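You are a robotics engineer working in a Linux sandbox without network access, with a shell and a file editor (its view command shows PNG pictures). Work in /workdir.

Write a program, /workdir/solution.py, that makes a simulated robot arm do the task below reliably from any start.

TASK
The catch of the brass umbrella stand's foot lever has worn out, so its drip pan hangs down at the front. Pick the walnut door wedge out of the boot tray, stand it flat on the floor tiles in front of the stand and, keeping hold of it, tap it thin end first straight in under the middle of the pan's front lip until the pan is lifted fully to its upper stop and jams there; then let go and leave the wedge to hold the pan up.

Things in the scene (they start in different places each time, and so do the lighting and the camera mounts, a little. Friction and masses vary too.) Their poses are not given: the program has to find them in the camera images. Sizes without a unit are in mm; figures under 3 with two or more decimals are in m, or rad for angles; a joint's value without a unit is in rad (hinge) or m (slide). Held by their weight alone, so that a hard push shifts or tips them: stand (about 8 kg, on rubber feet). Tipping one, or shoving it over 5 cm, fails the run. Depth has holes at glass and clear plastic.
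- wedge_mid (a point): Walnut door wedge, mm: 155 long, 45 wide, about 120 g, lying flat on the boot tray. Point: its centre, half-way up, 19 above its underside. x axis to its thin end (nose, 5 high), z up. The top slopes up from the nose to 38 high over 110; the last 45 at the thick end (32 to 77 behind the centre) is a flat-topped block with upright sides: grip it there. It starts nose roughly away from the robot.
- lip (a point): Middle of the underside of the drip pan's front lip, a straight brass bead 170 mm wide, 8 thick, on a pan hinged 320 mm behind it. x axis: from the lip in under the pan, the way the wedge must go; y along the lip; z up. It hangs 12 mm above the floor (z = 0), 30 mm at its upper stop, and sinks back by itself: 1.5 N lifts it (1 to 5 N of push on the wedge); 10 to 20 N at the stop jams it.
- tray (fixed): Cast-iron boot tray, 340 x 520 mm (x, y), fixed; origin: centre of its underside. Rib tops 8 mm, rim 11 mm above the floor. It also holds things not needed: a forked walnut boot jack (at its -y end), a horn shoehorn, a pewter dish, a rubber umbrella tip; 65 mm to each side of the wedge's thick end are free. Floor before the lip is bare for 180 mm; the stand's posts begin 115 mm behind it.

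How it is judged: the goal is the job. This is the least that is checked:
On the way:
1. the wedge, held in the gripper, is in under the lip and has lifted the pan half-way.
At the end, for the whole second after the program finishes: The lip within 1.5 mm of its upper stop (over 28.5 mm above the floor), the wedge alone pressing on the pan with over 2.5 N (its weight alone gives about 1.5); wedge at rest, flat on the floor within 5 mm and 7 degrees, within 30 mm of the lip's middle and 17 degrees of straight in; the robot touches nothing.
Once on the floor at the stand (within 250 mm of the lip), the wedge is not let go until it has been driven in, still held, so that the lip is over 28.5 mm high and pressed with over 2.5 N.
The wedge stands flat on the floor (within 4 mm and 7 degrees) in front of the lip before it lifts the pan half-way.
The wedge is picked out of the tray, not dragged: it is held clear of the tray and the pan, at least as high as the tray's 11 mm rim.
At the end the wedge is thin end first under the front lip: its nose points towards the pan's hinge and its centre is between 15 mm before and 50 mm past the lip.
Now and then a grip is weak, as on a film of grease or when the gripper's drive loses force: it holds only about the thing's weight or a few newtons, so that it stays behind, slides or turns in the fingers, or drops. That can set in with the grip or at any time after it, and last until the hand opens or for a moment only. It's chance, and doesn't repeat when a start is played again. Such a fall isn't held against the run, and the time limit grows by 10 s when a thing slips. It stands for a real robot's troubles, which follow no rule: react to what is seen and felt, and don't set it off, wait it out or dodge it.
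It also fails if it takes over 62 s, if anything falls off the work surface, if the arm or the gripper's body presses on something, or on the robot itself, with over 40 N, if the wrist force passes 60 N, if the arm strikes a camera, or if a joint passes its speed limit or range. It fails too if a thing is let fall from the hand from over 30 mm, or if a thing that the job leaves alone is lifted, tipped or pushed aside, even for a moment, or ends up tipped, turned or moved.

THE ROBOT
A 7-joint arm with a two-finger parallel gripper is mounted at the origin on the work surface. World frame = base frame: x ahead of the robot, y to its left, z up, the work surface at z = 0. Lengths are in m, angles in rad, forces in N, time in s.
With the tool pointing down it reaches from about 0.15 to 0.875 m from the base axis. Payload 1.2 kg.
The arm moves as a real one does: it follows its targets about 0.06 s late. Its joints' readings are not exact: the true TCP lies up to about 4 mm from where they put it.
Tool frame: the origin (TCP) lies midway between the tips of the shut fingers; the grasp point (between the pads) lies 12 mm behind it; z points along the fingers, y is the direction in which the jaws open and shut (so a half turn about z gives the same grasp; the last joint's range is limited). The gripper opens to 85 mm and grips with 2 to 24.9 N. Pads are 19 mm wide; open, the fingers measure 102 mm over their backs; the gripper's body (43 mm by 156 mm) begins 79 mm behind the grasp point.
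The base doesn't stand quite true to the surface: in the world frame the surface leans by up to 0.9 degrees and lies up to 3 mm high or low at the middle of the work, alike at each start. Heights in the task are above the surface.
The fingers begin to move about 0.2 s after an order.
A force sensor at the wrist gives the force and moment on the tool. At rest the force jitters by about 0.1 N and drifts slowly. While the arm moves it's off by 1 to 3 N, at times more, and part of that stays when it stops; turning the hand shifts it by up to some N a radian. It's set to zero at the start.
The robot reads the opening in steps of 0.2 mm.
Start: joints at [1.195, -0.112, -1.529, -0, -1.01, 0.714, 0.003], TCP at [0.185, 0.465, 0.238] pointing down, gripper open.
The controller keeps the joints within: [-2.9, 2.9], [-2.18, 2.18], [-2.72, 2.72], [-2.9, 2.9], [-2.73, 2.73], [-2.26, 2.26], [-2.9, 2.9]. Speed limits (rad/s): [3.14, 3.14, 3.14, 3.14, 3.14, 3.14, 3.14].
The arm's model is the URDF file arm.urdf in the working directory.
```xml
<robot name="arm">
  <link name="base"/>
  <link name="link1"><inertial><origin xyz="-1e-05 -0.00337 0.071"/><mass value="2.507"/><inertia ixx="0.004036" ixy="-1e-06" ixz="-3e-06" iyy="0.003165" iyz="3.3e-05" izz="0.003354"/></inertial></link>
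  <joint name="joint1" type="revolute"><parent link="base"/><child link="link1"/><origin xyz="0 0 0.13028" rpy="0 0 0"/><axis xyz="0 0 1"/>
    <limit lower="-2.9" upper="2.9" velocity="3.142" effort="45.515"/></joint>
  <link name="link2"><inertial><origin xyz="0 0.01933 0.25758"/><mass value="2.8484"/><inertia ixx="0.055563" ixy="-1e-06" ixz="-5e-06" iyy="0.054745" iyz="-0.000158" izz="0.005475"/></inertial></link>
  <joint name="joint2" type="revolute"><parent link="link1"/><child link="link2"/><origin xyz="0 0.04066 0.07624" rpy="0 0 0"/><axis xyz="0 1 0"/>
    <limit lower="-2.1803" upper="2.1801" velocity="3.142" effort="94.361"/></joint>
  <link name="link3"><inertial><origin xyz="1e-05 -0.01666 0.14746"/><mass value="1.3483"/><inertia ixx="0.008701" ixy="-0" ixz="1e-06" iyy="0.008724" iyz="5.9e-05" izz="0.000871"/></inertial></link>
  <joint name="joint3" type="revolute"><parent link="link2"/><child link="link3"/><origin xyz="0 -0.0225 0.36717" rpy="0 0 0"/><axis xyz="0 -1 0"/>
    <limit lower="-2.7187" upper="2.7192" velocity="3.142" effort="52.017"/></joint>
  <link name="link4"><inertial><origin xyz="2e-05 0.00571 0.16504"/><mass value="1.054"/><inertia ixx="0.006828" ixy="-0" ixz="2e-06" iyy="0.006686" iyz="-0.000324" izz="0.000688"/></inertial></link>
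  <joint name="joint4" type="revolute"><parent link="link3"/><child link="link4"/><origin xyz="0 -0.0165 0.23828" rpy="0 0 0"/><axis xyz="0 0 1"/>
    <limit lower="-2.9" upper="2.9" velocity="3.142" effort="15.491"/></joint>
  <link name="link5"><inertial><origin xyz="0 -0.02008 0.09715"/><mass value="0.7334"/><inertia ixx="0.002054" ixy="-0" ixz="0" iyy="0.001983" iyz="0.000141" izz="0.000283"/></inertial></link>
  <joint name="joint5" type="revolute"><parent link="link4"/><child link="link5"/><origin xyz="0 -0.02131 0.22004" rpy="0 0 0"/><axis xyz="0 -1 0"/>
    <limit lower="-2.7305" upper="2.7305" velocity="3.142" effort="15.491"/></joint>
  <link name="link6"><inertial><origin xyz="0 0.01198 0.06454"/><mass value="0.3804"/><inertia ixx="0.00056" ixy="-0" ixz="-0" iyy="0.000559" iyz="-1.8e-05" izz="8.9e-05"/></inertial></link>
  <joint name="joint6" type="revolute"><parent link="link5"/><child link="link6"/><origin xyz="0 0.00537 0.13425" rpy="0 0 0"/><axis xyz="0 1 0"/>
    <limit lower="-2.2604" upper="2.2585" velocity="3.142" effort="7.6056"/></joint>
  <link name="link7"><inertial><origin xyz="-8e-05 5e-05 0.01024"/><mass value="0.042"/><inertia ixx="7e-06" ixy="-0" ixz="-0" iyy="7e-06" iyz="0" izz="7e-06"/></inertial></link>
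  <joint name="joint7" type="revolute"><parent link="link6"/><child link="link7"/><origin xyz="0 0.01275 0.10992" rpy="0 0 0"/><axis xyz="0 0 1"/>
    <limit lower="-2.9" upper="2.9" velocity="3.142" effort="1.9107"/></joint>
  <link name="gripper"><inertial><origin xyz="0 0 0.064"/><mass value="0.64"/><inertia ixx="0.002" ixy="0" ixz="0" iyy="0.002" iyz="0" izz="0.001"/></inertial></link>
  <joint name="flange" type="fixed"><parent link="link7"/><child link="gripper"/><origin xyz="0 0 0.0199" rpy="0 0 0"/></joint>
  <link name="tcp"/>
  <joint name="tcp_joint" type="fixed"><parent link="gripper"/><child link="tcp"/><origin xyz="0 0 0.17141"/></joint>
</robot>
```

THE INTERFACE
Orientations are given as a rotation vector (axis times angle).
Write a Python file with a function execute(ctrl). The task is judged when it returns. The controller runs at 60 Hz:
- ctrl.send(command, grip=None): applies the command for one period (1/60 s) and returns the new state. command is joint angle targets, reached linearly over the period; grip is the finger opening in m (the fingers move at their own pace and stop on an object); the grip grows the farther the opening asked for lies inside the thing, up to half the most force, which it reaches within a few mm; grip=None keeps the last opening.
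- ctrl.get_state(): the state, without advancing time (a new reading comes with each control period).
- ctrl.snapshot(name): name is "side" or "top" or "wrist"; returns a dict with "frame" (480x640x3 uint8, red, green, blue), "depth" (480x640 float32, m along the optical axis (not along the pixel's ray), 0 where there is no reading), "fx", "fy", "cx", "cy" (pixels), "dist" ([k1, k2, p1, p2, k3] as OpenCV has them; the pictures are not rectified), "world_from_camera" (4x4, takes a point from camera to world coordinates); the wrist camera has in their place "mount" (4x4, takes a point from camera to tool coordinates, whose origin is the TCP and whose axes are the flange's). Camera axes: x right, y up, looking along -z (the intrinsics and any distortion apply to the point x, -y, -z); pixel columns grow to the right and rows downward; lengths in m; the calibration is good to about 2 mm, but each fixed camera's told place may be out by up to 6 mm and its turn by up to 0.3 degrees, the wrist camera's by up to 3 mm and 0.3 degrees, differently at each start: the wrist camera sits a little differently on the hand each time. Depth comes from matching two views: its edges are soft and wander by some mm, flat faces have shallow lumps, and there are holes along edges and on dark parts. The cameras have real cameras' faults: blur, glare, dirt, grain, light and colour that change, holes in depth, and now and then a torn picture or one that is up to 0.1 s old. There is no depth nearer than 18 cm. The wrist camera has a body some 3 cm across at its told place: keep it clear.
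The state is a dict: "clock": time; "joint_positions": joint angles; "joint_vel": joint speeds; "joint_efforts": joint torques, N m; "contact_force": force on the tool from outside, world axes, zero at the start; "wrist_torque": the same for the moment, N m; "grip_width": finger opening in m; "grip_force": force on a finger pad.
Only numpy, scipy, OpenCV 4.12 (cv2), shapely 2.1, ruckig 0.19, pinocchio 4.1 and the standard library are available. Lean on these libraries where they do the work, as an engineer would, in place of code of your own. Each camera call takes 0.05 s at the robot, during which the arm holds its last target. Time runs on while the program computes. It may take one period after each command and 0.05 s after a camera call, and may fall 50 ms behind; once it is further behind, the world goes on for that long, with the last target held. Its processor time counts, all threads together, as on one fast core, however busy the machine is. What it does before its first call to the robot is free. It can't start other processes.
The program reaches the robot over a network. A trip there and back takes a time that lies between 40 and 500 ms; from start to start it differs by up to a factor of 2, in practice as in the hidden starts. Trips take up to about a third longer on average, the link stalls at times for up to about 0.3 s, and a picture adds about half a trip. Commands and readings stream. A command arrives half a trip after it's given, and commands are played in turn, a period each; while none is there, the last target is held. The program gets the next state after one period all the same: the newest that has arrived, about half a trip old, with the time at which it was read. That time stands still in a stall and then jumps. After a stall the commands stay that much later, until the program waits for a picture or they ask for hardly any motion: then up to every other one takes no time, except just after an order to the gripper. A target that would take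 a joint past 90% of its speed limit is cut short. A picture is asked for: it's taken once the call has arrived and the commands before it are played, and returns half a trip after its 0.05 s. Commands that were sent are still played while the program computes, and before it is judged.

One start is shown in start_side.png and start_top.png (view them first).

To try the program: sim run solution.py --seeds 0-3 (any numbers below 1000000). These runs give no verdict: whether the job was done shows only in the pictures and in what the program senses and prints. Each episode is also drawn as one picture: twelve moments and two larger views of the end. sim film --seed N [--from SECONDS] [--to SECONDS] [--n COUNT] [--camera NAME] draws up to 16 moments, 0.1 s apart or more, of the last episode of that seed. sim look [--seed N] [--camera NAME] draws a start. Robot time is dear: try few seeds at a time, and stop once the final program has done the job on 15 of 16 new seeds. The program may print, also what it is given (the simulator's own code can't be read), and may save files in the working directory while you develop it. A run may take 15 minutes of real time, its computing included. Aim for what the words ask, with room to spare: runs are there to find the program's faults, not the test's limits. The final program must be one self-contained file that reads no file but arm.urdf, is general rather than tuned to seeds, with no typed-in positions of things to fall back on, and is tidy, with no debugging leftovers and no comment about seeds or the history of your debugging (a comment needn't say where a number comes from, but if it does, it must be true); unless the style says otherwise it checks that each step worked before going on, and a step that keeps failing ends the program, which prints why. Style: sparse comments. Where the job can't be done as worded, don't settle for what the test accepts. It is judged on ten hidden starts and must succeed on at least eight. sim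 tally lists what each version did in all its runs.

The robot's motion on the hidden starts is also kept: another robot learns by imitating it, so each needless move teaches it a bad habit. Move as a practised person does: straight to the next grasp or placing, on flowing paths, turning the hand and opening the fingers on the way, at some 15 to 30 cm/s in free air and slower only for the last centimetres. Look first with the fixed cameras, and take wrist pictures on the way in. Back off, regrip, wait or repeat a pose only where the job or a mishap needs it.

View /workdir/start_side.png

View /workdir/start_top.png

```bash
cd /workdir; ls -la; sim --help; sim run --help; sim film --help; sim look --help; nproc; python3 -c "import cv2,pinocchio,ruckig,scipy;print('ok')"; python3 -c "import matplotlib"
```

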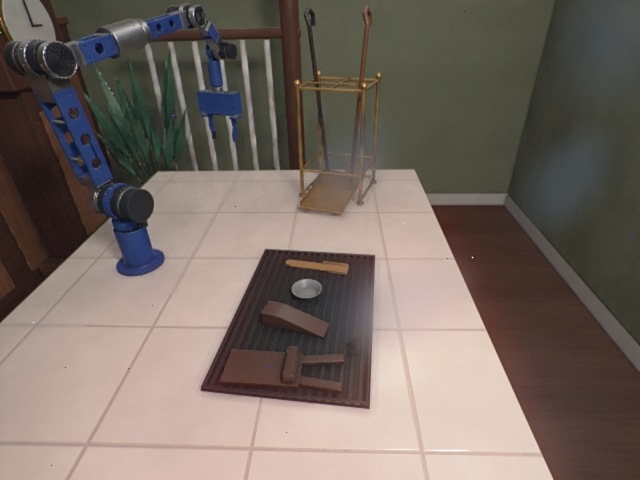

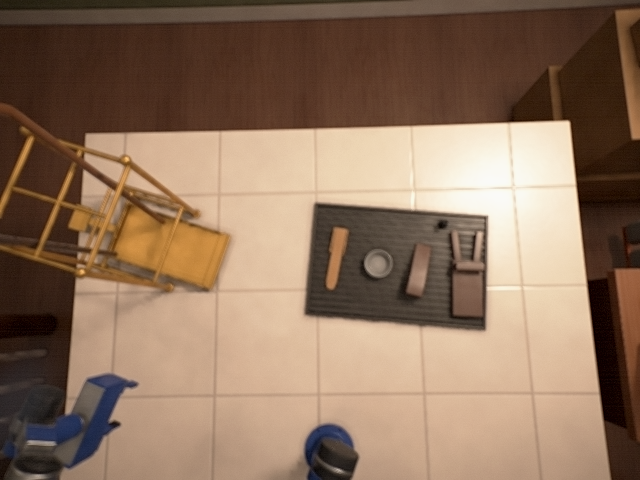

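```text
total 732
drwxr-xr-x  3 agent agent   4096 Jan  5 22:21 .
drwxr-xr-x 23 root  root    4096 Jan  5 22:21 ..
-rw-r--r--  1 agent agent   3453 Jan  1  1970 arm.urdf
drwxr-xr-x  2 agent agent   4096 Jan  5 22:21 pics
-rw-r--r--  1 agent agent 355904 Jan  1  1970 start_side.png
-rw-r--r--  1 agent agent 374192 Jan  1  1970 start_top.png
usage: sim [-h] {run,look,film,tally} ...

positional arguments:
  {run,look,film,tally}

options:
  -h, --help            show this help message and exit
usage: sim run [-h] [--seeds SEEDS] [--film] program

positional arguments:
  program

options:
  -h, --help     show this help message and exit
  --seeds SEEDS
  --film
usage: sim film [-h] [--seed SEED] [--from START] [--to STOP] [--n N]
                [--camera CAMERA]

options:
  -h, --help       show this help message and exit
  --seed SEED
  --from START
  --to STOP
  --n N
  --camera CAMERA
usage: sim look [-h] [--seed SEED] [--camera CAMERA]

options:
  -h, --help       show this help message and exit
  --seed SEED
  --camera CAMERA
4
ok
Traceback (most recent call last):
  File "<string>", line 1, in <module>
    import matplotlib
ModuleNotFoundError: No module named 'matplotlib'
```

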